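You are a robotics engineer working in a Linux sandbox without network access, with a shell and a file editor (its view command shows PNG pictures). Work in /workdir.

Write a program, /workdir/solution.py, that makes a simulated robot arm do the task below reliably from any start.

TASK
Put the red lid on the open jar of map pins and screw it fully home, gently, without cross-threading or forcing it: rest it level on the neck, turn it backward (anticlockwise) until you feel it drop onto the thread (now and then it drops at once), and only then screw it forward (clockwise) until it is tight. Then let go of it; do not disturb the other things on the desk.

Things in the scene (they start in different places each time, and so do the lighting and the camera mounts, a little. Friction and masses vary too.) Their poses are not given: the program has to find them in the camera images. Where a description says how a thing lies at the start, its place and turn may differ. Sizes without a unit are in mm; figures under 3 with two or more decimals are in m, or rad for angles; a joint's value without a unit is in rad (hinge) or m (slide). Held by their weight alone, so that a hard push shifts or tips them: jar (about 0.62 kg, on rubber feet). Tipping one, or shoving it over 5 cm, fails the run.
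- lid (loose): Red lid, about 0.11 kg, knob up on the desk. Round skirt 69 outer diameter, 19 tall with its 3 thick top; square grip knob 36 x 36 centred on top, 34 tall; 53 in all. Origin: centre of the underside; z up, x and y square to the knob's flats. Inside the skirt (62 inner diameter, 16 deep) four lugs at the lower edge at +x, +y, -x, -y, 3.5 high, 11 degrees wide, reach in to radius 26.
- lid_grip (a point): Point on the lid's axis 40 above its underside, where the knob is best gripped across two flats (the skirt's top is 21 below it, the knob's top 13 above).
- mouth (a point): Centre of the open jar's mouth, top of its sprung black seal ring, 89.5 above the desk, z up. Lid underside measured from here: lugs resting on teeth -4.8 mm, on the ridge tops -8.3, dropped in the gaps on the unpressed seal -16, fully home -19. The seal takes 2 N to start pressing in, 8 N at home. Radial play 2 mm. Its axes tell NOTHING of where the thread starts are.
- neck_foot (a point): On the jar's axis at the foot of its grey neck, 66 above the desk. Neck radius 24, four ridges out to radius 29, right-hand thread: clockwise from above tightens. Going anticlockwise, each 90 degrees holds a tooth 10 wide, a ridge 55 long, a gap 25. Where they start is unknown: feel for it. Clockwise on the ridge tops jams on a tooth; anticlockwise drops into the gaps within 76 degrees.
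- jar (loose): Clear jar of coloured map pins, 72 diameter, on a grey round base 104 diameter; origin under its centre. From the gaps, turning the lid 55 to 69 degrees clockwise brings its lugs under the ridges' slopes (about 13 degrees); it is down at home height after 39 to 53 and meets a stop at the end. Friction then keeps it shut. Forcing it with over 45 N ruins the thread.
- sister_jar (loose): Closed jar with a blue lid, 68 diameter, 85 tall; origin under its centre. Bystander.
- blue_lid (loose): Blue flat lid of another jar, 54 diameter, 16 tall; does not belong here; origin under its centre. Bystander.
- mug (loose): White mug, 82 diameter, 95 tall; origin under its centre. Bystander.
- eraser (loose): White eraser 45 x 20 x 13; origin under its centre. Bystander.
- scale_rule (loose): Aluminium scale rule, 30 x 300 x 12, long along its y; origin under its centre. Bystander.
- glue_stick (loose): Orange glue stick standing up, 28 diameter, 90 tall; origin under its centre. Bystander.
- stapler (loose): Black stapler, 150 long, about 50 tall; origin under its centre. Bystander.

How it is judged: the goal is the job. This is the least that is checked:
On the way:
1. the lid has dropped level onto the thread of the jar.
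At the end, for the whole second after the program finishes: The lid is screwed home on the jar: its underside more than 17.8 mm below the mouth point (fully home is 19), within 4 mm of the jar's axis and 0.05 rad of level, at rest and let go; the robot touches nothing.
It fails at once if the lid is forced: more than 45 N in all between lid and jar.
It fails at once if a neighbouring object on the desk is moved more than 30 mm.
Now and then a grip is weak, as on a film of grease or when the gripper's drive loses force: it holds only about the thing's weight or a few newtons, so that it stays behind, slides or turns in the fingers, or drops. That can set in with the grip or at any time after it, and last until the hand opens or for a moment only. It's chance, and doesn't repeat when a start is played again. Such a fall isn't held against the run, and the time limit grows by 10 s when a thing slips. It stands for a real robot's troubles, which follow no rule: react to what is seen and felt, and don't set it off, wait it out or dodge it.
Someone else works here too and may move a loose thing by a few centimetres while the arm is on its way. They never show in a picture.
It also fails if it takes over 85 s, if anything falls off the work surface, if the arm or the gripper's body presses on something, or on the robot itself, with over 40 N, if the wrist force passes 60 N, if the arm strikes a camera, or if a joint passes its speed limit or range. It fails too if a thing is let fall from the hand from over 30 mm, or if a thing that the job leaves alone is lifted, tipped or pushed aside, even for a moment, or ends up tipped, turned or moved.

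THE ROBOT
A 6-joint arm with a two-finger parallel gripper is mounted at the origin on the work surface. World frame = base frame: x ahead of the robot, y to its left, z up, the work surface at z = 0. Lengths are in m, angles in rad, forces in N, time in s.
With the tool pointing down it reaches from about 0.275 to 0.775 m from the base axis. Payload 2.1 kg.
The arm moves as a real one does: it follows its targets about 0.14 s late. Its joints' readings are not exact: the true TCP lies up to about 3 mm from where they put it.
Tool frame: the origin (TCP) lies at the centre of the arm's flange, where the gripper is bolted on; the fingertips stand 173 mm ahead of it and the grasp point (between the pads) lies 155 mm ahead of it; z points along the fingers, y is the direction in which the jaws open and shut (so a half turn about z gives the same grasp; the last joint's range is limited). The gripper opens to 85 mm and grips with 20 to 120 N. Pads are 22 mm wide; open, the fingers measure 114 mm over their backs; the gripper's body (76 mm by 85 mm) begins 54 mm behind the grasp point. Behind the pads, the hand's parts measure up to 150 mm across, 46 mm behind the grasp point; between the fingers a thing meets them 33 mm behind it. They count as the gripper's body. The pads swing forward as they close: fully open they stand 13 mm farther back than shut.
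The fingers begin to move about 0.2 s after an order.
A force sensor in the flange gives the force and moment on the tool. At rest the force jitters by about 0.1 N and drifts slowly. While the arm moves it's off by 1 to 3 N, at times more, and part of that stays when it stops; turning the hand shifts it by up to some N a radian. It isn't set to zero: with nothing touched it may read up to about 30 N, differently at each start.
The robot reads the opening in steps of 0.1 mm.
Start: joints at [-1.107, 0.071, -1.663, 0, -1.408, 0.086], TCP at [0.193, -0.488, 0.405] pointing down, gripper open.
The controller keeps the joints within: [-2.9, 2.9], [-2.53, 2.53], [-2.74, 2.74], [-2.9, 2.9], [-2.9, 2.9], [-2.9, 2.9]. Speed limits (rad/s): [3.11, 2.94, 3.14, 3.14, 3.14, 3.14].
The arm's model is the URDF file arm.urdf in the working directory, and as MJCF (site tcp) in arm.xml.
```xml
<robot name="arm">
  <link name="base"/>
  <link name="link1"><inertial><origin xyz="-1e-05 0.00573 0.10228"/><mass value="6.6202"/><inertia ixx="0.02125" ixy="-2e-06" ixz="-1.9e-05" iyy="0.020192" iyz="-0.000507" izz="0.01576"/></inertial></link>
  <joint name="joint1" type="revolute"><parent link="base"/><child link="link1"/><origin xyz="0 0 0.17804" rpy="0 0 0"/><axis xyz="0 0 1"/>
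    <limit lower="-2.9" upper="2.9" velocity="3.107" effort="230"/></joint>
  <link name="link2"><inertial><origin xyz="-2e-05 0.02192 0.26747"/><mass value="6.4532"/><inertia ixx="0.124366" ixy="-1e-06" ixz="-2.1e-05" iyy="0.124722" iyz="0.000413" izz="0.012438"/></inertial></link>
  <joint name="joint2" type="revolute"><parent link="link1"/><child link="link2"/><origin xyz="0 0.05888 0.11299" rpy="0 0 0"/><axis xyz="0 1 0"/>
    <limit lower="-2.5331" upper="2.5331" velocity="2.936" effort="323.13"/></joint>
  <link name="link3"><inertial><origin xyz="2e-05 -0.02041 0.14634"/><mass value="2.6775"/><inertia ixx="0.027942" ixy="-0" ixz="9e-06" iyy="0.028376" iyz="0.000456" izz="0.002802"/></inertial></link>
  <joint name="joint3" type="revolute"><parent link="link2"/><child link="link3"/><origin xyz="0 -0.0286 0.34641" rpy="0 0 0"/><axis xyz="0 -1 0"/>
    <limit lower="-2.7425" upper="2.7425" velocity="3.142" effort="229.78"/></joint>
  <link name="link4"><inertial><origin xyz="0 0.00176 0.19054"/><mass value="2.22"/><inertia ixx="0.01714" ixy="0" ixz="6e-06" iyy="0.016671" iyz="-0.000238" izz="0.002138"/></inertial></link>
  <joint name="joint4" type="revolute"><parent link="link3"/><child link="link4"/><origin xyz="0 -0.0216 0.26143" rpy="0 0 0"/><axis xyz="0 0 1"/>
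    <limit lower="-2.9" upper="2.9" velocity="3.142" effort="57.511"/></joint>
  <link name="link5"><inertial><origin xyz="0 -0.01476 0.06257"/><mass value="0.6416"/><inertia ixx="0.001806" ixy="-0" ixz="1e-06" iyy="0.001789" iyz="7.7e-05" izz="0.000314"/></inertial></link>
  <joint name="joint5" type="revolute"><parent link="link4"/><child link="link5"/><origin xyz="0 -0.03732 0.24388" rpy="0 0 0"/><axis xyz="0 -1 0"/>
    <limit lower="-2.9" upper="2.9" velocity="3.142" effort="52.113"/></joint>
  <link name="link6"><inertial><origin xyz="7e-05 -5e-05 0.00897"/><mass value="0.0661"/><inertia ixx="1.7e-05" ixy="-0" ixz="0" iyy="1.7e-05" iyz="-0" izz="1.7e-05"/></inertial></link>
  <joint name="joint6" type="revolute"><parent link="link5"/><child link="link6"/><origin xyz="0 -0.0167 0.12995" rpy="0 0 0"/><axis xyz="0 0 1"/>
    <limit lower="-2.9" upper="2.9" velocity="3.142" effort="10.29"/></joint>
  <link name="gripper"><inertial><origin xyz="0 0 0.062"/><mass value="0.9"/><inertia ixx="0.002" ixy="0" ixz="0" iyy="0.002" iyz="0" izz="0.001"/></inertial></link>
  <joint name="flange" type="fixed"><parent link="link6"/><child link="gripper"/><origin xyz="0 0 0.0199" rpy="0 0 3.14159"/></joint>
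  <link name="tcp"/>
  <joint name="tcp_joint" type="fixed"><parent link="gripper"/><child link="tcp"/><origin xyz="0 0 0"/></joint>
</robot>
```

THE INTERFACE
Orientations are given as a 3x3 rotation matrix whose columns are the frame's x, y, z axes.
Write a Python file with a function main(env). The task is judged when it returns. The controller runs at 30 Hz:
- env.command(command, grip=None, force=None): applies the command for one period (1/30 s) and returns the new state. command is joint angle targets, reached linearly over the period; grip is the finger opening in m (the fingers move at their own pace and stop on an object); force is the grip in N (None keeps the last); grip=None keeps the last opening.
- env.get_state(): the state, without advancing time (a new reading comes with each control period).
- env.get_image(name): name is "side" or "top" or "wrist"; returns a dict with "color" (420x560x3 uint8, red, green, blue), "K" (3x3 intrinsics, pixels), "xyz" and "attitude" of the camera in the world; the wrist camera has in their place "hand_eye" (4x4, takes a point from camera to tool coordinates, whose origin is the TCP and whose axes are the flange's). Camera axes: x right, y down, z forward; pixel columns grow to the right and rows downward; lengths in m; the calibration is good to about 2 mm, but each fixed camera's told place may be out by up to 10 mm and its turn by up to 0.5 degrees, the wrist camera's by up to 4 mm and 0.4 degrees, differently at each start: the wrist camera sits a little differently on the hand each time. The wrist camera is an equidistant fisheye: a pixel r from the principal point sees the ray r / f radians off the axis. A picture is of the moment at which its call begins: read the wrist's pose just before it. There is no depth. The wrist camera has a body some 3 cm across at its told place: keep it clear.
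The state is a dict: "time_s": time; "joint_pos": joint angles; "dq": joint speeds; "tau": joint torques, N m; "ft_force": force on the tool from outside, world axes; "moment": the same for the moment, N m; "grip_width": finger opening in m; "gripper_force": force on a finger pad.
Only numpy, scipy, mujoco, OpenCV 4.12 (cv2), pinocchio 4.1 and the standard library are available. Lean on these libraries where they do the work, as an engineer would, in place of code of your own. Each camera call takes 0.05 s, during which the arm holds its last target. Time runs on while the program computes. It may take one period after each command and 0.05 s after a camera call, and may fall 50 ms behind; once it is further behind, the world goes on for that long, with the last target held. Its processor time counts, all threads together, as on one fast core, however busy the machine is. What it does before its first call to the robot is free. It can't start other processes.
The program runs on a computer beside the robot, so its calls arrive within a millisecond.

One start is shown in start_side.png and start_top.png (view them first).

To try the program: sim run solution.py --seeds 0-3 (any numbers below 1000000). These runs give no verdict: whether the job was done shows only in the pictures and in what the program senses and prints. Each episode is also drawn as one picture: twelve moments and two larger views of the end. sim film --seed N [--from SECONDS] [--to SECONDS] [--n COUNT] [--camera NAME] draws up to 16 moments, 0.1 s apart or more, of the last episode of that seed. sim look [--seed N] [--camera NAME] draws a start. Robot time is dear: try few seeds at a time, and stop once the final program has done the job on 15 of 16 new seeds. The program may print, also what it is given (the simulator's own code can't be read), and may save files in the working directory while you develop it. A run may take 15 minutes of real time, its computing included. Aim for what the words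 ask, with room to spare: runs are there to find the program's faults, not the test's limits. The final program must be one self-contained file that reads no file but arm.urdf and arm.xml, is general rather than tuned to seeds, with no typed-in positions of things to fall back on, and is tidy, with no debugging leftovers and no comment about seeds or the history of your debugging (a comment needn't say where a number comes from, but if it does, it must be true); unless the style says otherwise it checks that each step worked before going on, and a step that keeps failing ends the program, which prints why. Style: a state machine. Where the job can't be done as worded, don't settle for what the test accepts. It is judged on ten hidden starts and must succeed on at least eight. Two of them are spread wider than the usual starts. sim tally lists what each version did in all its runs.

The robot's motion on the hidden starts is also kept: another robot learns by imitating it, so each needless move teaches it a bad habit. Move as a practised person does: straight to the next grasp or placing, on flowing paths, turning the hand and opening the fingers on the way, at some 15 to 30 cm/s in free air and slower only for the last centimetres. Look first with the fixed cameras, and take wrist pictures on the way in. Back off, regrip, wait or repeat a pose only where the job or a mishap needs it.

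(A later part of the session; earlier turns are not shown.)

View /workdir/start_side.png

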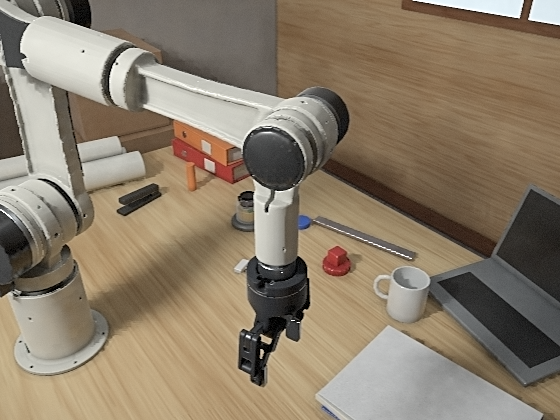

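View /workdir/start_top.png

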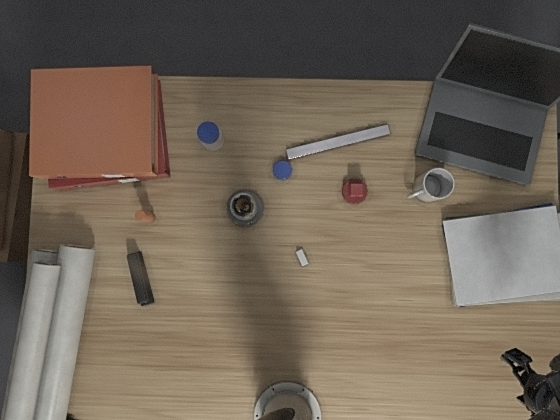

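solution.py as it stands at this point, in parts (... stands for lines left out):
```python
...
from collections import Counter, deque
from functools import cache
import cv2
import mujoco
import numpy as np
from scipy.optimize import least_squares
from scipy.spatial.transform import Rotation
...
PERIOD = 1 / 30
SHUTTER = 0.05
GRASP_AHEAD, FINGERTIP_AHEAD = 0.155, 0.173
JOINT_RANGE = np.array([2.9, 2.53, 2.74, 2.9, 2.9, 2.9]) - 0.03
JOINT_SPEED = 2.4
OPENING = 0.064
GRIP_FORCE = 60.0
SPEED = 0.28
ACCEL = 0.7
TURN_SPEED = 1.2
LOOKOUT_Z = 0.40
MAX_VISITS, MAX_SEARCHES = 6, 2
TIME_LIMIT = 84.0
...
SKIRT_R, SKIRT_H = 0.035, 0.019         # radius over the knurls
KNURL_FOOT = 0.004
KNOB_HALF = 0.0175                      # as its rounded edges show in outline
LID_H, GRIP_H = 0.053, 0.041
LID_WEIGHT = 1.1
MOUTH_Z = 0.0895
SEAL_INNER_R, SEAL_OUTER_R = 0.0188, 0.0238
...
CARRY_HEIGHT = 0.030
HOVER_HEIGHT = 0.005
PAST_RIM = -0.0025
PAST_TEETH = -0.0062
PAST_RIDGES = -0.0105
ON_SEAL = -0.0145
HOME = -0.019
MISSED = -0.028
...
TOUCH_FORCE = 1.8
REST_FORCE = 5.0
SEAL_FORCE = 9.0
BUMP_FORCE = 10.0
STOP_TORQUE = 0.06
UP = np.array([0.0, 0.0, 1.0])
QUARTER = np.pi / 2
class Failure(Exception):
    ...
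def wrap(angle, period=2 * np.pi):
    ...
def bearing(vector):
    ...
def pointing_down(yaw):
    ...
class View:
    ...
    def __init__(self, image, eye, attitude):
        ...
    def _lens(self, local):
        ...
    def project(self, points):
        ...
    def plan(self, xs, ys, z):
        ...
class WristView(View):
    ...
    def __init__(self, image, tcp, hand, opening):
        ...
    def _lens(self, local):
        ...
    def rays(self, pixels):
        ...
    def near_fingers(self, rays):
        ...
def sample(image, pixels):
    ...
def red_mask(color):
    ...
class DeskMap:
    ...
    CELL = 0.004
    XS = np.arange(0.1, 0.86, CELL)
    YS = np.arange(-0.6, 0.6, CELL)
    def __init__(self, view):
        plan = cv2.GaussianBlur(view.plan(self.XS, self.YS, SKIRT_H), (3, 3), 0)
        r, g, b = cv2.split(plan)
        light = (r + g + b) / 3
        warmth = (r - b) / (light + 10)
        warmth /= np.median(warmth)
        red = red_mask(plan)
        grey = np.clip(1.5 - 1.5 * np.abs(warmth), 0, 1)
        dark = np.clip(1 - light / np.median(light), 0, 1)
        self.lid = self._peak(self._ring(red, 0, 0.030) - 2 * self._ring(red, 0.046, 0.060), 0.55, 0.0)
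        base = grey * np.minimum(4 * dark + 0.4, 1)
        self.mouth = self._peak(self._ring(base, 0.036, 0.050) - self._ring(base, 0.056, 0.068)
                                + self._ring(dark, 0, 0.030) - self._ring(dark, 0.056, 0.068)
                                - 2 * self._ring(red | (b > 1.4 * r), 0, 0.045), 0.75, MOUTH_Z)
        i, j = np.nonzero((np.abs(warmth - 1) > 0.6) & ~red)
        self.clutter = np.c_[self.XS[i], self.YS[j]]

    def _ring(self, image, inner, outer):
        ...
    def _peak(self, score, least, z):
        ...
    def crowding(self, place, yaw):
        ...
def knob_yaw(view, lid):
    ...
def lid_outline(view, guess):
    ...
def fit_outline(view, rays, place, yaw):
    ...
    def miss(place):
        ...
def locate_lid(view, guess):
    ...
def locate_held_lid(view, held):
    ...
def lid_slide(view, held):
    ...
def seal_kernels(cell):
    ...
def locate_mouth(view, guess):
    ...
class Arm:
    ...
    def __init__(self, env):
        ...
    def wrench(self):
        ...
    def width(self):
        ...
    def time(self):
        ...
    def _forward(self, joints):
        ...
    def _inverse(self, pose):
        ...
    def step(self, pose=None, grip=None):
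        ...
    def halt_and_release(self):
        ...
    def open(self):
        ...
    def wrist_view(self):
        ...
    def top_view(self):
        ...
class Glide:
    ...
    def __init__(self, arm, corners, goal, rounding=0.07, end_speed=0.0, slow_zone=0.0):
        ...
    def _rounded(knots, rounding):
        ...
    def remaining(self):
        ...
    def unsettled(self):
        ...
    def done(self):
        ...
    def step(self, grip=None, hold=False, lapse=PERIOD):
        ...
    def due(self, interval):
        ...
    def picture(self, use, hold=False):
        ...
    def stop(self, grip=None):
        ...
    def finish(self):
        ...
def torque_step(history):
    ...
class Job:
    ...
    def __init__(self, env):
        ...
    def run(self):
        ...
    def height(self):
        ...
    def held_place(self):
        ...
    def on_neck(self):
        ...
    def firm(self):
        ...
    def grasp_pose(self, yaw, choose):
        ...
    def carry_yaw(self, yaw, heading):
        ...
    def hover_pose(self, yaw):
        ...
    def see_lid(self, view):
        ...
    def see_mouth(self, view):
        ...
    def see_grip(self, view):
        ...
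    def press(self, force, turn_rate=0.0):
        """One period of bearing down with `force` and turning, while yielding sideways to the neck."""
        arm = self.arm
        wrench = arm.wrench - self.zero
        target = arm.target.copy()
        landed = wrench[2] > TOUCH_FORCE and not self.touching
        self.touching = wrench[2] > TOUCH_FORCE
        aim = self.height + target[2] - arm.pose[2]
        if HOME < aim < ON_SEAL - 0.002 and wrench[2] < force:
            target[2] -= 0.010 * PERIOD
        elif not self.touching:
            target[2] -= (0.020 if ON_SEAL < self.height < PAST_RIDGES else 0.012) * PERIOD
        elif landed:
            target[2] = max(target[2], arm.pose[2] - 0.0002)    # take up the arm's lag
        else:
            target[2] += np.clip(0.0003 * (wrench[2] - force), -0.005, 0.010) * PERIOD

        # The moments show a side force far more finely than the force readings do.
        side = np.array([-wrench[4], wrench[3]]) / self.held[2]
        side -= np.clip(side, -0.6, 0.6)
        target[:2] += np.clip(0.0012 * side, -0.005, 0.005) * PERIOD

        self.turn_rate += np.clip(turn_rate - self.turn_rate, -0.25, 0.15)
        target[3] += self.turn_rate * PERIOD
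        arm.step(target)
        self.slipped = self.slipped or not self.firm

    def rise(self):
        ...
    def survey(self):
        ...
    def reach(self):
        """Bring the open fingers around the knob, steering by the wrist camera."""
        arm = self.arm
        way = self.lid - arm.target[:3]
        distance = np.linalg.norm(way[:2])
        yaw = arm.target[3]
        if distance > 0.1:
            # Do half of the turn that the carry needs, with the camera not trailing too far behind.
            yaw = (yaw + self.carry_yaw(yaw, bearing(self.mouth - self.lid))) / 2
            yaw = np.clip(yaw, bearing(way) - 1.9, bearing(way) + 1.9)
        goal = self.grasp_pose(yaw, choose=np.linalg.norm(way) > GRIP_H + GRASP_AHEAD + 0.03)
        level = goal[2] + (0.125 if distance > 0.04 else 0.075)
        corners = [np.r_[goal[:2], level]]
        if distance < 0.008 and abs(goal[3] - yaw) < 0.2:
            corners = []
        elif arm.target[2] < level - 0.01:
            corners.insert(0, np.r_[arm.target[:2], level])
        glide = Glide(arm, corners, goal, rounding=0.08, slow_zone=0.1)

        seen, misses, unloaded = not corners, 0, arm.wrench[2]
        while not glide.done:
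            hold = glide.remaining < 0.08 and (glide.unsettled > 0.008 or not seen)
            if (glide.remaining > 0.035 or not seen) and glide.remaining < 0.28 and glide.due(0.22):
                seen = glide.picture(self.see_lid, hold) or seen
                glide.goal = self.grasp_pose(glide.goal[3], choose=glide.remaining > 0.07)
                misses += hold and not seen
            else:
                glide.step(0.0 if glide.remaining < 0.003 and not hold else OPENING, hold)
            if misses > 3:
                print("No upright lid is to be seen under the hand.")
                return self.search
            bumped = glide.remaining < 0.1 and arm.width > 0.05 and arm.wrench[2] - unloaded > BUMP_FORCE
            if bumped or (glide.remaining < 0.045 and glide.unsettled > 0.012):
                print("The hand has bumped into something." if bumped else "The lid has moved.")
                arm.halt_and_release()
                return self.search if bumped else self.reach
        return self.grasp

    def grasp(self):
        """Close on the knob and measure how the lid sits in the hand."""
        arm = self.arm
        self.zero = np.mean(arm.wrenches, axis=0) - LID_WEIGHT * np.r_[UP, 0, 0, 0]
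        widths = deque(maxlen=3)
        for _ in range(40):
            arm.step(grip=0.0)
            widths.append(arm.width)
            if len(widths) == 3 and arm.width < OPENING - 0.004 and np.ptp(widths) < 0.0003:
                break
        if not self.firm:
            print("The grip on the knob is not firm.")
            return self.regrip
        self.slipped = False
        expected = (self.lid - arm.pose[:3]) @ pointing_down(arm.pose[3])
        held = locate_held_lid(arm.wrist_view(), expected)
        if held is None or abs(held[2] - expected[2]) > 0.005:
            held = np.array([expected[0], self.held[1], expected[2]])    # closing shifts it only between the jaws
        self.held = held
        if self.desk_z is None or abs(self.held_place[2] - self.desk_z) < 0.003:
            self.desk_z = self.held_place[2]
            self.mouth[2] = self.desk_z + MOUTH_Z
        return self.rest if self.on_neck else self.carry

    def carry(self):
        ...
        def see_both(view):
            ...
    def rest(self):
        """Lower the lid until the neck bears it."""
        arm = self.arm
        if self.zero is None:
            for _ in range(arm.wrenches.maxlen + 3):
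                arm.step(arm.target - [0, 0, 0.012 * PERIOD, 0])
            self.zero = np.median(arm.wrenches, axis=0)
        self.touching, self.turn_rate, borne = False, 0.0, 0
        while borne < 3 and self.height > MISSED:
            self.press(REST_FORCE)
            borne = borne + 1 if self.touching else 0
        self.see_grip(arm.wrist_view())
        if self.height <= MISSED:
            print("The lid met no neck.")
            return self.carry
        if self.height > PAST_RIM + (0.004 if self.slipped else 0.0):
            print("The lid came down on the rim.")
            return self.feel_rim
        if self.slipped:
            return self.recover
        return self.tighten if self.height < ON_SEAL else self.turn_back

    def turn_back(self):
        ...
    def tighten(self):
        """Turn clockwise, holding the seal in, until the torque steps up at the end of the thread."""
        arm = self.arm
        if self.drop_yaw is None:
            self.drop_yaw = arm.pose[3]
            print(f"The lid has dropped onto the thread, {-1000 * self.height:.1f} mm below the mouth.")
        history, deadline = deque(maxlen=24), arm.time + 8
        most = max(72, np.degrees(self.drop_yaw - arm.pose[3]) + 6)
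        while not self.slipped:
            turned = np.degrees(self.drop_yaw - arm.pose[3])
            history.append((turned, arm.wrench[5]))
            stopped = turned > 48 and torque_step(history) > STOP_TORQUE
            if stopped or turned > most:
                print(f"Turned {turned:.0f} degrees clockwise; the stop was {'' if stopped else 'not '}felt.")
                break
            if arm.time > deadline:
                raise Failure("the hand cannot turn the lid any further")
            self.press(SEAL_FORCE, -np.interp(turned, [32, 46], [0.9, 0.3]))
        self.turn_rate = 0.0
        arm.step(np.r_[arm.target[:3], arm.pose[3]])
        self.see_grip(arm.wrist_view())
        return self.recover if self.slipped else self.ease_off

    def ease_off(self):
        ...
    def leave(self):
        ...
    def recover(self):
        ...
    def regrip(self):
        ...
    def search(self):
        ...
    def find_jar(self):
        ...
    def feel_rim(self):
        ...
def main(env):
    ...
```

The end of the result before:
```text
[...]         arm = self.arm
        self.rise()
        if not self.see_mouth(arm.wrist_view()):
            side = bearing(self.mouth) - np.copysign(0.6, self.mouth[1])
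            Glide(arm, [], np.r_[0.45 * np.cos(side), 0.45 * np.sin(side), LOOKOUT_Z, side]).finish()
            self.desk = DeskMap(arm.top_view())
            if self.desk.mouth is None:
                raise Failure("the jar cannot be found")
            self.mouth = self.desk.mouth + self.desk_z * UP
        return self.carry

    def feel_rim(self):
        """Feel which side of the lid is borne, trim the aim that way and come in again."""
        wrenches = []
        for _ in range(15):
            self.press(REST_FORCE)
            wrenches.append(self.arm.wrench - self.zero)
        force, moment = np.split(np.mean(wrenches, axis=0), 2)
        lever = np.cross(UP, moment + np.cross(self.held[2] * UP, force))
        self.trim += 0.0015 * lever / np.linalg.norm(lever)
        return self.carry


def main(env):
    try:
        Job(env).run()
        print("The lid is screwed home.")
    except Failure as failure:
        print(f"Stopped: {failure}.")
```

```bash
cd /workdir; python3 - <<'E'
exec(open('dev/ed.py').read())
rep('''            held = np.array([expected[0], self.held[1], expected[2]])    # closing shifts it only between the jaws
''','''            # Go by where it lay before: closing shifts it only between the jaws.
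            held = np.array([expected[0], self.held[1], expected[2]])
''')
rep('''        self.lid = self._peak(''','''
        # The lid is a lone red disc; the jar is a grey disc with a dark middle.
        self.lid = self._peak(''')
rep('''        if HOME < aim < ON_SEAL - 0.002 and wrench[2] < force:
''','''        if HOME < aim < ON_SEAL - 0.002 and wrench[2] < force:      # push the soft seal in
''')
rep("        elif not self.touching:\n","        elif not self.touching:                                     # sink until something bears the lid\n")
rep("        elif landed:\n","        elif landed:                                                # take up the arm's lag\n")
rep("0.0002)    # take up the arm's lag\n        else:\n","0.0002)\n        else:                                                       # hold the force\n")
rep('''        if self.zero is None:
''','''        if self.zero is None:       # zero the force sensor during the last free millimetres
''')
rep('''        most = max(72,''','''        # The stop comes 55 to 69 degrees after the gaps; a fresh grip always tries a few degrees more.
        most = max(72,''')
rep('''        goal = self.grasp_pose(yaw, choose=np.linalg.norm(way) > GRIP_H + GRASP_AHEAD + 0.03)
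''','''        clear_of_knob = np.linalg.norm(way) > LID_H + FINGERTIP_AHEAD
        goal = self.grasp_pose(yaw, choose=clear_of_knob)
''')
save()
E
sed -n 368,582p solution.py; sim run solution.py --seeds 1000-1007 | grep -v -E "printed:|drawn"
```

```text
        joints, jacobian = self.joints.copy(), np.zeros((6, 6))
        for _ in range(10):
            tcp, attitude = self._forward(joints)
            twist = Rotation.from_matrix(pointing_down(pose[3]) @ attitude.T).as_rotvec()
            error = np.r_[pose[:3] - tcp, twist]
            if np.abs(error).max() < 1e-6:
                break
            mujoco.mj_comPos(self.model, self.data)
            mujoco.mj_jacSite(self.model, self.data, jacobian[:3], jacobian[3:], self.model.site("tcp").id)
            joints += np.linalg.solve(jacobian.T @ jacobian + 1e-5 * np.eye(6), jacobian.T @ error)
        return joints

    def step(self, pose=None, grip=None):
        """Command a pose (by default the last one) for one period."""
        if self.time > TIME_LIMIT:
            raise Failure("the time is up")
        if pose is not None:
            self.target = np.array(pose)
        change = self._inverse(self.target) - self.joints
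        change /= max(1.0, np.abs(change).max() / (JOINT_SPEED * PERIOD))
        self.joints = np.clip(self.joints + change, -JOINT_RANGE, JOINT_RANGE)
        self.state = self.env.command(self.joints, grip=grip, force=GRIP_FORCE)
        tcp, attitude = self._forward(self.state["joint_pos"])
        self.pose = np.r_[tcp, self.target[3] + wrap(bearing(attitude[:, 0]) - self.target[3])]
        self.wrenches.append(self.wrench)

    def halt_and_release(self):
        """Stop where the arm is now, and begin to open the fingers."""
        self.step(self.pose, OPENING)

    def open(self):
        """Open the fingers until they are clear of the knob."""
        deadline = self.time + 1.5
        while self.width < OPENING - 0.008:
            if self.time > deadline:
                raise Failure("the fingers do not open")
            self.step(grip=OPENING)

    def wrist_view(self):
        tcp, attitude = self._forward(self.env.get_state()["joint_pos"])
        return WristView(self.env.get_image("wrist"), tcp, attitude, self.width)

    def top_view(self):
        image = self.env.get_image("top")
        return View(image, image["xyz"], image["attitude"])


class Glide:
    """One flowing move through rounded corners, whose goal may be corrected on the way."""

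    def __init__(self, arm, corners, goal, rounding=0.07, end_speed=0.0, slow_zone=0.0):
        self.arm = arm
        self.goal = np.array(goal)
        points = self._rounded([arm.target[:3], *corners, self.goal[:3]], rounding)
        length = np.linalg.norm(np.diff(points, axis=0), axis=1) + 1e-9
        along = np.r_[0, np.cumsum(length)]
        self.left = along[-1] - along

        # The hand turns between leaving the start and closing in on the goal.
        share = np.clip((along / along[-1] - 0.05) / 0.65, 0, 1)
        yaw = arm.target[3] + (self.goal[3] - arm.target[3]) * share ** 2 * (3 - 2 * share)
        self.poses = np.c_[points, yaw]

        heading = np.diff(points, axis=0) / length[:, None]
        bend = np.r_[0, np.linalg.norm(np.diff(heading, axis=0), axis=1) / length[1:], 0]
        speed = np.min([np.where(self.left < slow_zone, 0.6 * SPEED, SPEED),
                        np.sqrt(ACCEL / (bend + 1e-9)),
                        TURN_SPEED / (np.abs(np.gradient(yaw, along)) + 1e-9)], axis=0)
        speed[0], speed[-1] = 0.0, end_speed
        for i, gap in enumerate(length):
            speed[i + 1] = min(speed[i + 1], np.sqrt(speed[i] ** 2 + 2 * ACCEL * gap))
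        for i, gap in reversed(list(enumerate(length))):
            speed[i] = min(speed[i], np.sqrt(speed[i + 1] ** 2 + ACCEL * gap))
        self.times = np.r_[0, np.cumsum(2 * length / (speed[1:] + speed[:-1]))]

        self.clock, self.pace = 0.0, 1.0
        self.shift, self.shift_rate = np.zeros(4), np.zeros(4)
        self.last_picture = -np.inf

    @staticmethod
    def _rounded(knots, rounding):
        """Evenly spaced points along the line through `knots`, its corners cut by parabolas."""
        u = np.linspace(0, 1, 120)[:, None]
        pieces = [knots[0]]
        for i in range(1, len(knots) - 1):
            ends = []
            for j in (i - 1, i + 1):
                leg = knots[j] - knots[i]
                most = 0.85 if j in (0, len(knots) - 1) else 0.5
                ends.append(knots[i] + leg * min(most, rounding / (np.linalg.norm(leg) + 1e-9)))
            pieces.append((1 - u) ** 2 * ends[0] + 2 * u * (1 - u) * knots[i] + u ** 2 * ends[1])
        points = np.vstack([*pieces, knots[-1]])
        along = np.r_[0, np.cumsum(np.linalg.norm(np.diff(points, axis=0), axis=1))]
        even = np.linspace(0, along[-1], int(along[-1] / 0.001) + 10)
        return np.column_stack([np.interp(even, along, axis) for axis in points.T])

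    @property
    def remaining(self):
        return np.interp(self.clock, self.times, self.left)

    @property
    def unsettled(self):
        """The part of the goal's correction still to be made, as a distance at the lid's rim."""
        error = self.goal - self.poses[-1] - self.shift
        return np.linalg.norm(error * [1, 1, 1, SKIRT_R])

    @property
    def done(self):
        return self.clock >= self.times[-1] and self.unsettled < 0.0004

    def step(self, grip=None, hold=False, lapse=PERIOD):
        """Move on for one period; `hold` eases the advance to a halt while corrections go on."""
        self.pace = np.clip(self.pace + (-lapse if hold else lapse) / 0.25, 0, 1)
        self.clock += self.pace * lapse
        limit = np.array([0.12, 0.12, 0.12, TURN_SPEED])
        wanted = np.clip(5.0 * (self.goal - self.poses[-1] - self.shift), -limit, limit)
        self.shift_rate += 0.4 * (wanted - self.shift_rate)
        self.shift += self.shift_rate * lapse
        pose = np.array([np.interp(self.clock, self.times, axis) for axis in self.poses.T])
        self.arm.step(pose + self.shift, grip)

    def due(self, interval):
        return self.arm.time - self.last_picture >= interval

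    def picture(self, use, hold=False):
        """Hand a wrist picture to `use`; longer steps on both sides make up for the camera's pause."""
        self.step(hold=hold, lapse=PERIOD + SHUTTER / 2)
        self.last_picture = self.arm.time
        result = use(self.arm.wrist_view())
        self.step(hold=hold, lapse=PERIOD + SHUTTER / 2)
        return result

    def stop(self, grip=None):
        """Ease to a halt on the path."""
        self.goal = self.poses[-1] + self.shift
        while self.pace > 0:
            self.step(grip, hold=True)

    def finish(self):
        while not self.done:
            self.step()


def torque_step(history):
    """How far the newest of the (angle, torque) readings lie above the drift of the earlier ones."""
    if len(history) < 12:
        return 0.0
    angle, torque = np.array(history).T
    drift = np.polyfit(angle[2:-5], torque[2:-5], 1)
    return np.mean(torque[-2:] - np.polyval(drift, angle[-2:]))


# -------------------------------------------------------------- state machine

class Job:
    """Each state is a method that returns the next state, or None when the job is done."""

    def __init__(self, env):
        self.arm = Arm(env)
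        self.parking = self.arm.target.copy()
        self.desk = None
        self.lid = self.lid_yaw = self.mouth = None
        self.desk_z = None          # the desk's height as the wrist camera sees it
        self.held = np.zeros(3)     # the lid's origin in the tool frame
        self.slipped = False
        self.trim = np.zeros(3)     # correction of the aim at the mouth, found by feel
        self.zero = None            # the force sensor's reading with the lid hanging free
        self.touching = False
        self.turn_rate = 0.0
        self.drop_yaw = None        # the hand's yaw when the lid dropped onto the thread

    def run(self):
        state, visits = self.survey, Counter()
        while state:
            visits[state] += 1
            if visits[state] > (MAX_SEARCHES if state in (self.search, self.find_jar) else MAX_VISITS):
                raise Failure(f"the step '{state.__name__}' keeps failing")
            state = state()

    # Helpers.

    @property
    def height(self):
        """The held lid's underside over the mouth."""
        return self.arm.pose[2] - self.held[2] - self.mouth[2]

    @property
    def held_place(self):
        return self.arm.pose[:3] + pointing_down(self.arm.pose[3]) @ self.held

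    @property
    def on_neck(self):
        return np.linalg.norm((self.held_place - self.mouth)[:2]) < 0.015 and self.height < PAST_RIM

    @property
    def firm(self):
        """Whether the pads bear with full force on the knob's flats."""
        arm = self.arm
        return arm.state["gripper_force"] > 0.8 * GRIP_FORCE and abs(arm.width - 2 * KNOB_HALF) < 0.002

    def grasp_pose(self, yaw, choose):
        """The grasp across two flats nearest to `yaw`; with `choose`, one clear of the lid's neighbours."""
        underside = 0.0 if self.desk_z is None else max(self.lid[2] - self.desk_z, 0.0)
        best = yaw + wrap(self.lid_yaw - yaw, QUARTER)
        if choose and underside < 0.04:
            yaws = [y for y in best + QUARTER * np.arange(-1, 2) if abs(y - bearing(self.lid)) < 2.7]
            best = min(yaws, key=lambda y: abs(y - yaw) + 4 * self.desk.crowding(self.lid, y))
        return np.r_[self.lid[:2], underside + GRIP_H + GRASP_AHEAD, best]

    def carry_yaw(self, yaw, heading):
        """The yaw nearest to `yaw` that has the camera leading and leaves the last joint room to turn."""
        outward = bearing(self.mouth)
        return np.clip(np.clip(yaw, heading - 1.2, heading + 1.2), outward - 1.3, outward + 1.2)

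    def hover_pose(self, yaw):
seed 1000: ran (12.95 s)
  peaks (forces smoothed over 0.04 s; joint_speed as a share of its limit): {'wrist_N': 9.47, 'joint_speed': 0.39}; upsets: ['lid was moved 30 mm at 1.8 s']
    The lid has dropped onto the thread, 17.3 mm below the mouth.
    Turned 61 degrees clockwise; the stop was felt.
    The thread holds the lid 18.8 mm below the mouth.
    Let go, the lid is seen 20.0 mm below the mouth.
    The lid is screwed home.
seed 1001: ran (13.18 s)
  peaks (forces smoothed over 0.04 s; joint_speed as a share of its limit): {'wrist_N': 12.49, 'joint_speed': 0.28}; upsets: ['lid was moved 31 mm at 1.8 s']
    The lid has dropped onto the thread, 16.4 mm below the mouth.
    Turned 61 degrees clockwise; the stop was felt.
    The thread holds the lid 18.6 mm below the mouth.
    Let go, the lid is seen 19.6 mm below the mouth.
    The lid is screwed home.
seed 1002: ran (15.6 s)
  peaks (forces smoothed over 0.04 s; joint_speed as a share of its limit): {'wrist_N': 11.69, 'joint_speed': 0.28}
    The lid has dropped onto the thread, 16.2 mm below the mouth.
    Turned 63 degrees clockwise; the stop was felt.
    The thread holds the lid 18.6 mm below the mouth.
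    Let go, the lid is seen 19.3 mm below the mouth.
    The lid is screwed home.
seed 1003: ran (13.07 s)
  peaks (forces smoothed over 0.04 s; joint_speed as a share of its limit): {'wrist_N': 11.37, 'joint_speed': 0.28}; upsets: ['lid was moved 34 mm at 2.0 s']
    The lid has dropped onto the thread, 17.3 mm below the mouth.
    Turned 60 degrees clockwise; the stop was felt.
    The thread holds the lid 18.5 mm below the mouth.
    Let go, the lid is seen 18.9 mm below the mouth.
    The lid is screwed home.
seed 1004: ran (12.27 s)
  peaks (forces smoothed over 0.04 s; joint_speed as a share of its limit): {'wrist_N': 13.19, 'joint_speed': 0.38}; upsets: ['lid was moved 32 mm at 1.9 s']
    The lid has dropped onto the thread, 16.5 mm below the mouth.
    Turned 56 degrees clockwise; the stop was felt.
    The thread holds the lid 18.5 mm below the mouth.
    Let go, the lid is seen 19.4 mm below the mouth.
    The lid is screwed home.
seed 1005: ran (16.03 s)
  peaks (forces smoothed over 0.04 s; joint_speed as a share of its limit): {'wrist_N': 9.86, 'joint_speed': 0.28}
    The lid has dropped onto the thread, 16.5 mm below the mouth.
    Turned 66 degrees clockwise; the stop was felt.
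    The thread holds the lid 18.7 mm below the mouth.
    Let go, the lid is seen 18.8 mm below the mouth.
    The lid is screwed home.
seed 1006: ran (15.4 s)
  peaks (forces smoothed over 0.04 s; joint_speed as a share of its limit): {'wrist_N': 9.1, 'joint_speed': 0.43}; upsets: ['lid was moved 27 mm at 2.3 s']
    The lid has slipped in the fingers.
    The lid has dropped onto the thread, 16.5 mm below the mouth.
    Turned 58 degrees clockwise; the stop was felt.
    The thread holds the lid 18.9 mm below the mouth.
    Let go, the lid is seen 19.6 mm below the mouth.
    The lid is screwed home.
seed 1007: ran (14.63 s)
  peaks (forces smoothed over 0.04 s; joint_speed as a share of its limit): {'wrist_N': 12.91, 'joint_speed': 0.28}; upsets: ['lid was moved 19 mm at 1.3 s']
    The lid has dropped onto the thread, 16.6 mm below the mouth.
    Turned 61 degrees clockwise; the stop was felt.
    The thread holds the lid 18.6 mm below the mouth.
    Let go, the lid is seen 19.9 mm below the mouth.
    The lid is screwed home.
8 run
```

```bash
cd /workdir; sim run solution.py --seeds 1008-1015 | grep -v -E "printed:|drawn"; python3 -c "
import cv2,glob,numpy as np
I=[cv2.resize(cv2.imread(glob.glob(f'pics/film_*_{s}.png')[0])[675:,:600],(440,330),interpolation=cv2.INTER_AREA) for s in range(1000,1016)]
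cv2.imwrite('/tmp/a.png',np.vstack([np.hstack(I[k:k+4]) for k in range(0,16,4)]))"; sim tally
```

View /tmp/a.png

```text
seed 1008: ran (14.2 s)
  peaks (forces smoothed over 0.04 s; joint_speed as a share of its limit): {'wrist_N': 12.2, 'joint_speed': 0.28}; upsets: ['lid was moved 19 mm at 2.1 s']
    The lid has dropped onto the thread, 16.6 mm below the mouth.
    Turned 57 degrees clockwise; the stop was felt.
    The thread holds the lid 18.6 mm below the mouth.
    Let go, the lid is seen 19.7 mm below the mouth.
    The lid is screwed home.
seed 1009: ran (14.75 s)
  peaks (forces smoothed over 0.04 s; joint_speed as a share of its limit): {'wrist_N': 10.87, 'joint_speed': 0.28}; upsets: ['lid was moved 32 mm at 2.8 s']
    The lid has dropped onto the thread, 17.2 mm below the mouth.
    Turned 64 degrees clockwise; the stop was felt.
    The thread holds the lid 18.5 mm below the mouth.
    Let go, the lid is seen 18.2 mm below the mouth.
    The lid is screwed home.
seed 1010: ran (15.57 s)
  peaks (forces smoothed over 0.04 s; joint_speed as a share of its limit): {'wrist_N': 10.79, 'joint_speed': 0.28}
    The lid has dropped onto the thread, 16.4 mm below the mouth.
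    Turned 63 degrees clockwise; the stop was felt.
    The thread holds the lid 18.7 mm below the mouth.
    Let go, the lid is seen 18.6 mm below the mouth.
    The lid is screwed home.
seed 1011: ran (14.3 s)
  peaks (forces smoothed over 0.04 s; joint_speed as a share of its limit): {'wrist_N': 13.95, 'joint_speed': 0.28}; upsets: ['lid was moved 32 mm at 2.3 s']
    The lid has dropped onto the thread, 16.5 mm below the mouth.
    Turned 57 degrees clockwise; the stop was felt.
    The thread holds the lid 18.7 mm below the mouth.
    Let go, the lid is seen 18.5 mm below the mouth.
    The lid is screwed home.
seed 1012: ran (17.13 s)
  peaks (forces smoothed over 0.04 s; joint_speed as a share of its limit): {'wrist_N': 10.04, 'joint_speed': 0.28}
    The lid has left the fingers.
    The lid has dropped onto the thread, 16.4 mm below the mouth.
    Turned 63 degrees clockwise; the stop was felt.
    The thread holds the lid 18.6 mm below the mouth.
    Let go, the lid is seen 19.5 mm below the mouth.
    The lid is screwed home.
seed 1013: ran (15.25 s)
  peaks (forces smoothed over 0.04 s; joint_speed as a share of its limit): {'wrist_N': 13.37, 'joint_speed': 0.31}; upsets: ['lid was moved 30 mm at 2.5 s']
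    The lid has dropped onto the thread, 16.5 mm below the mouth.
    Turned 59 degrees clockwise; the stop was felt.
    The thread holds the lid 18.7 mm below the mouth.
    Let go, the lid is seen 19.0 mm below the mouth.
    The lid is screwed home.
seed 1014: ran (15.9 s)
  peaks (forces smoothed over 0.04 s; joint_speed as a share of its limit): {'wrist_N': 10.15, 'joint_speed': 0.28}
    The lid has dropped onto the thread, 16.3 mm below the mouth.
    Turned 58 degrees clockwise; the stop was felt.
    The thread holds the lid 18.7 mm below the mouth.
    Let go, the lid is seen 18.3 mm below the mouth.
    The lid is screwed home.
seed 1015: ran (16.4 s)
  peaks (forces smoothed over 0.04 s; joint_speed as a share of its limit): {'wrist_N': 9.21, 'joint_speed': 0.28}; upsets: ['lid was moved 29 mm at 2.8 s']
    The lid has dropped onto the thread, 16.3 mm below the mouth.
    Turned 58 degrees clockwise; the stop was felt.
    The thread holds the lid 18.7 mm below the mouth.
    Let go, the lid is seen 19.0 mm below the mouth.
    The lid is screwed home.
8 run
versions 1-1: 2 runs
version 2, dev/p1.py: 2 runs, on seeds 3,6; peak wrist force 2 N, highest fall 0 mm, largest shift of a thing to be left alone 0 mm
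version 3, dev/run.py: 13 runs, on seeds 0-3,6,9-16; peak wrist force 14 N, highest fall 0 mm, largest shift of a thing to be left alone 0 mm
version 4, dev/probe.py: 5 runs, on seeds 4-8; peak wrist force 11 N, highest fall 0 mm, largest shift of a thing to be left alone 0 mm
version 5, dev/inj_drop_9.py: 1 runs, on seeds 11; peak wrist force 14 N, highest fall 0 mm, largest shift of a thing to be left alone 0 mm
version 6, dev/inj_drop_0.25.py: 2 runs, on seeds 14; peak wrist force 13 N, highest fall 103 mm, largest shift of a thing to be left alone 0 mm
version 7, dev/inj_drop_0.11.py: 1 runs, on seeds 10; peak wrist force 13 N, highest fall 42 mm, largest shift of a thing to be left alone 0 mm
version 8, dev/inj_drop_0.06.py: 1 runs, on seeds 15; peak wrist force 48 N, highest fall 15 mm, largest shift of a thing to be left alone 6 mm
version 9, dev/inj_drop_0.03.py: 1 runs, on seeds 15; peak wrist force 10 N, highest fall 20 mm, largest shift of a thing to be left alone 0 mm
version 10, dev/inj_bias_0.004.py: 1 runs, on seeds 10; peak wrist force 13 N, highest fall 0 mm, largest shift of a thing to be left alone 0 mm
version 11, dev/inj_moved_0.025.py: 1 runs, on seeds 11; peak wrist force 14 N, highest fall 0 mm, largest shift of a thing to be left alone 0 mm
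version 12, dev/inj_blind_0.py: 1 runs, on seeds 3; peak wrist force 10 N, highest fall 0 mm, largest shift of a thing to be left alone 0 mm
version 13, solution.py as it stands: 16 runs, on seeds 1000-1015; peak wrist force 14 N, highest fall 0 mm, largest shift of a thing to be left alone 0 mm
```

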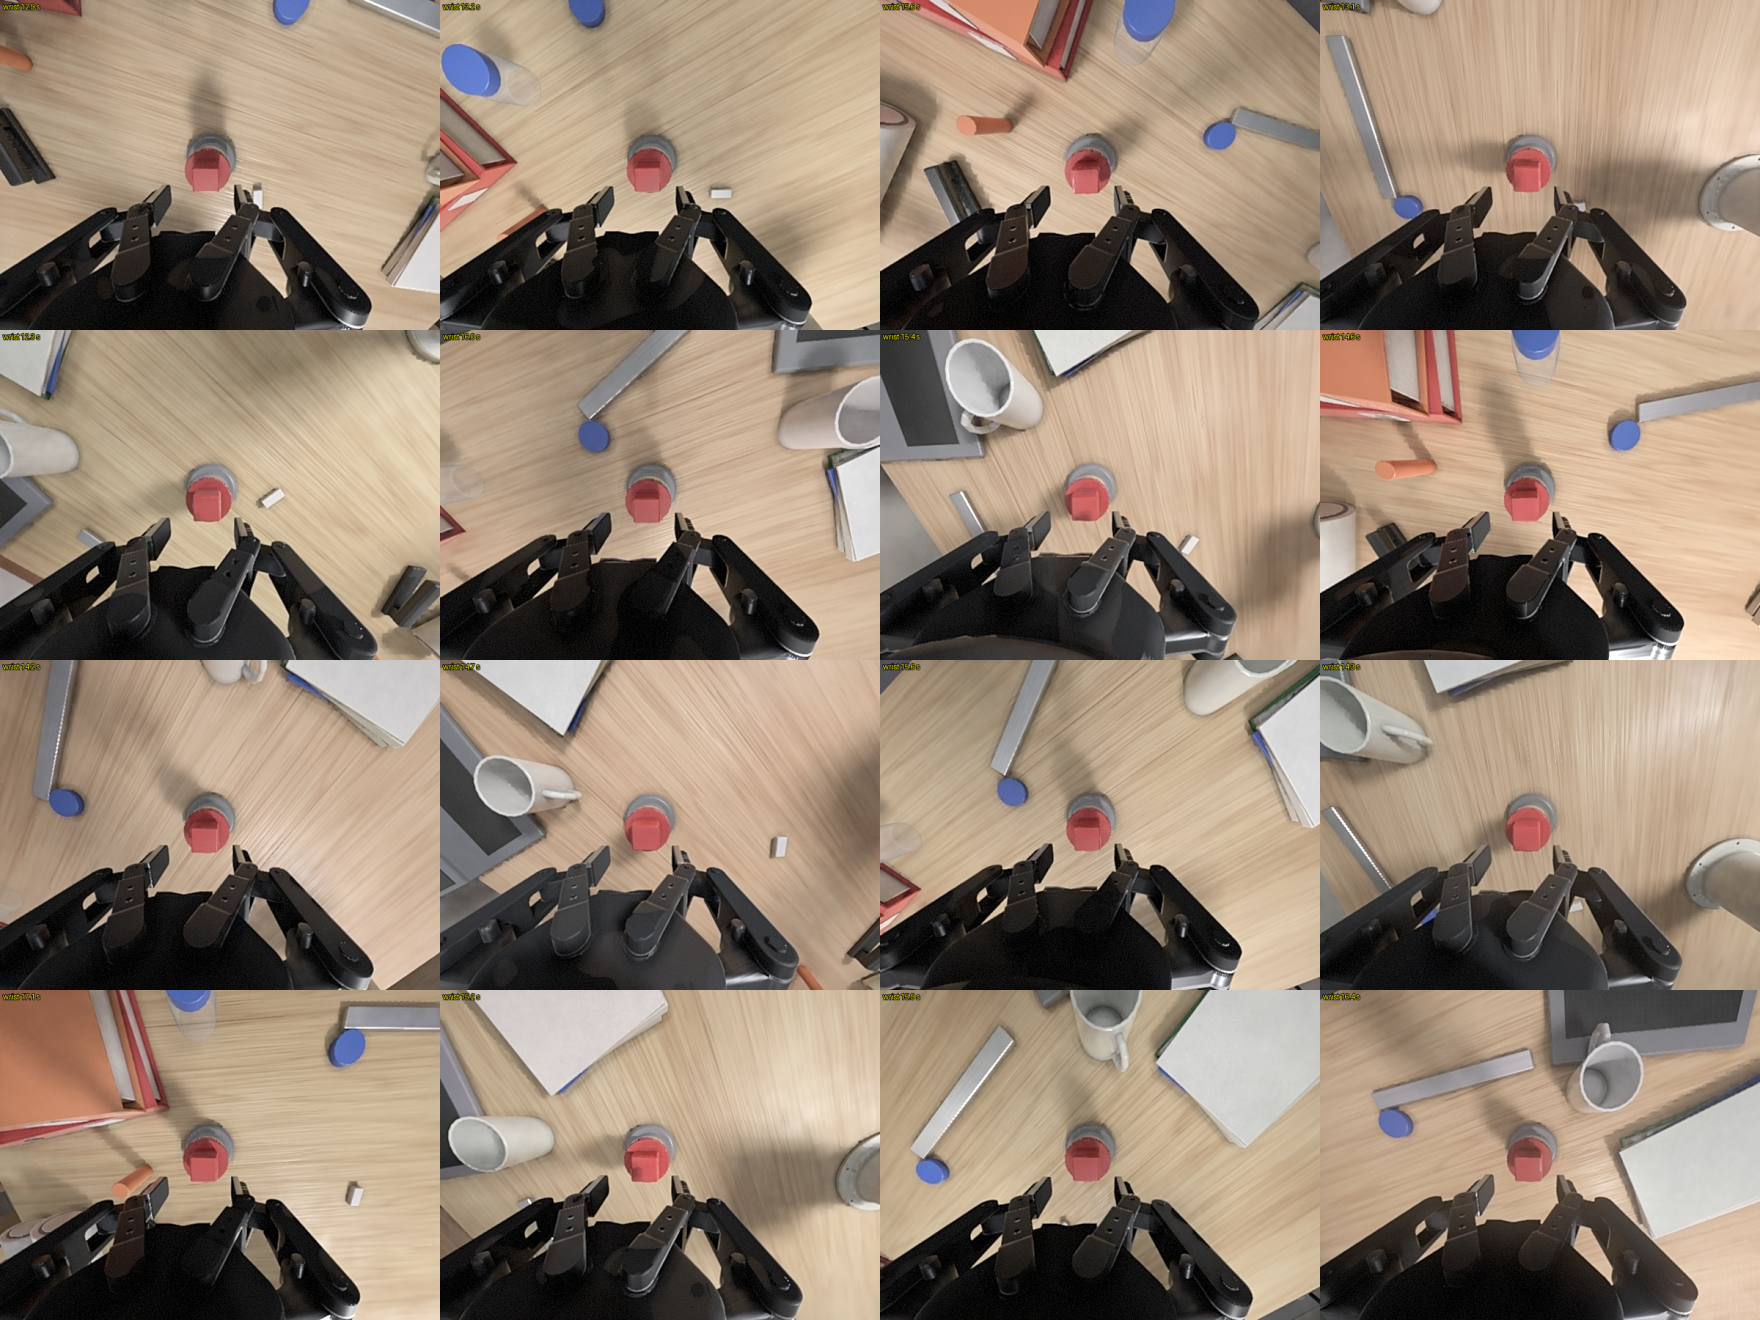

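```bash
cd /workdir; f=$(sim film --seed 1012 --from 2.5 --to 7 --n 16 --camera wrist | grep -o '/workdir.*png'); cp $f /tmp/a.png; grep -n -i -E "DBG|seed|dev/" solution.py; sim tally | tail -1
```

View /tmp/a.png

```text
version 13, solution.py as it stands: 16 runs, on seeds 1000-1015; peak wrist force 14 N, highest fall 0 mm, largest shift of a thing to be left alone 0 mm
```

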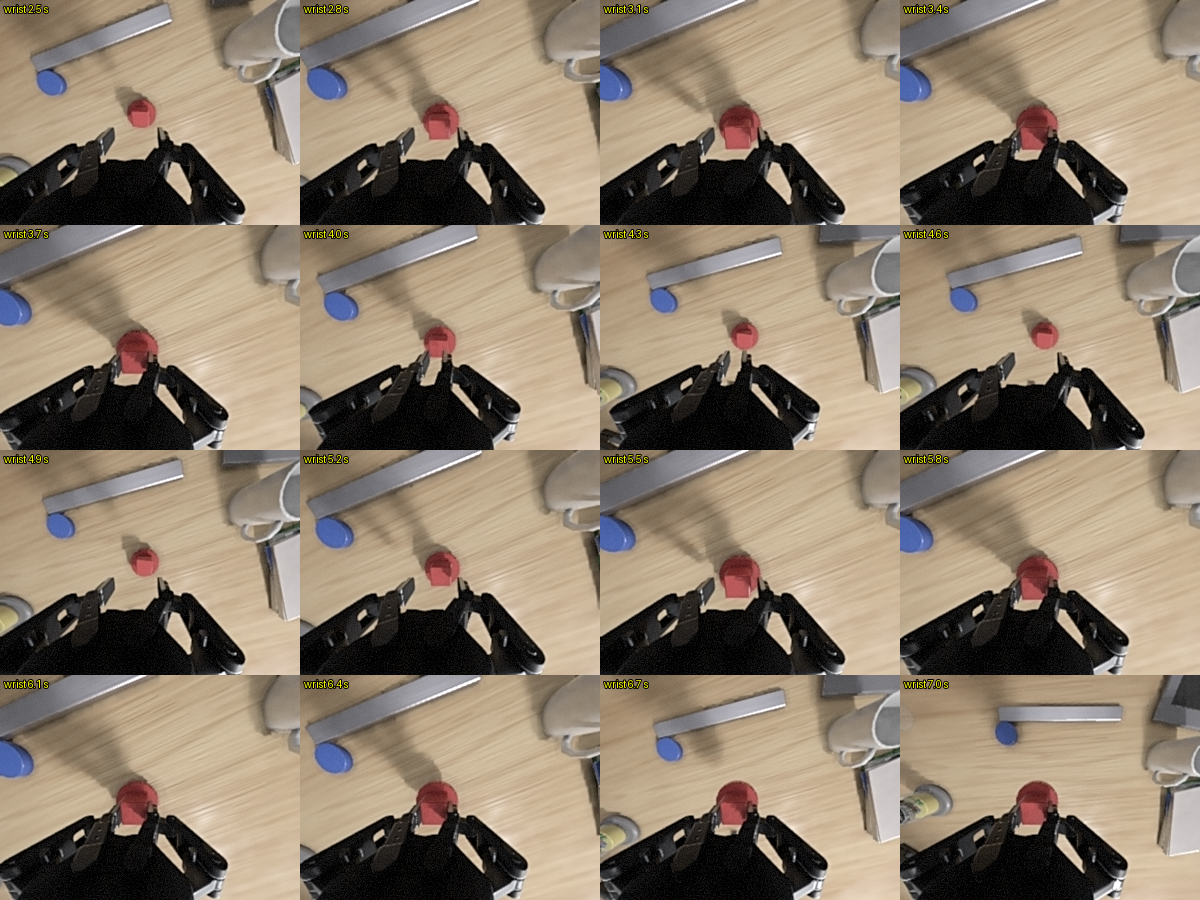

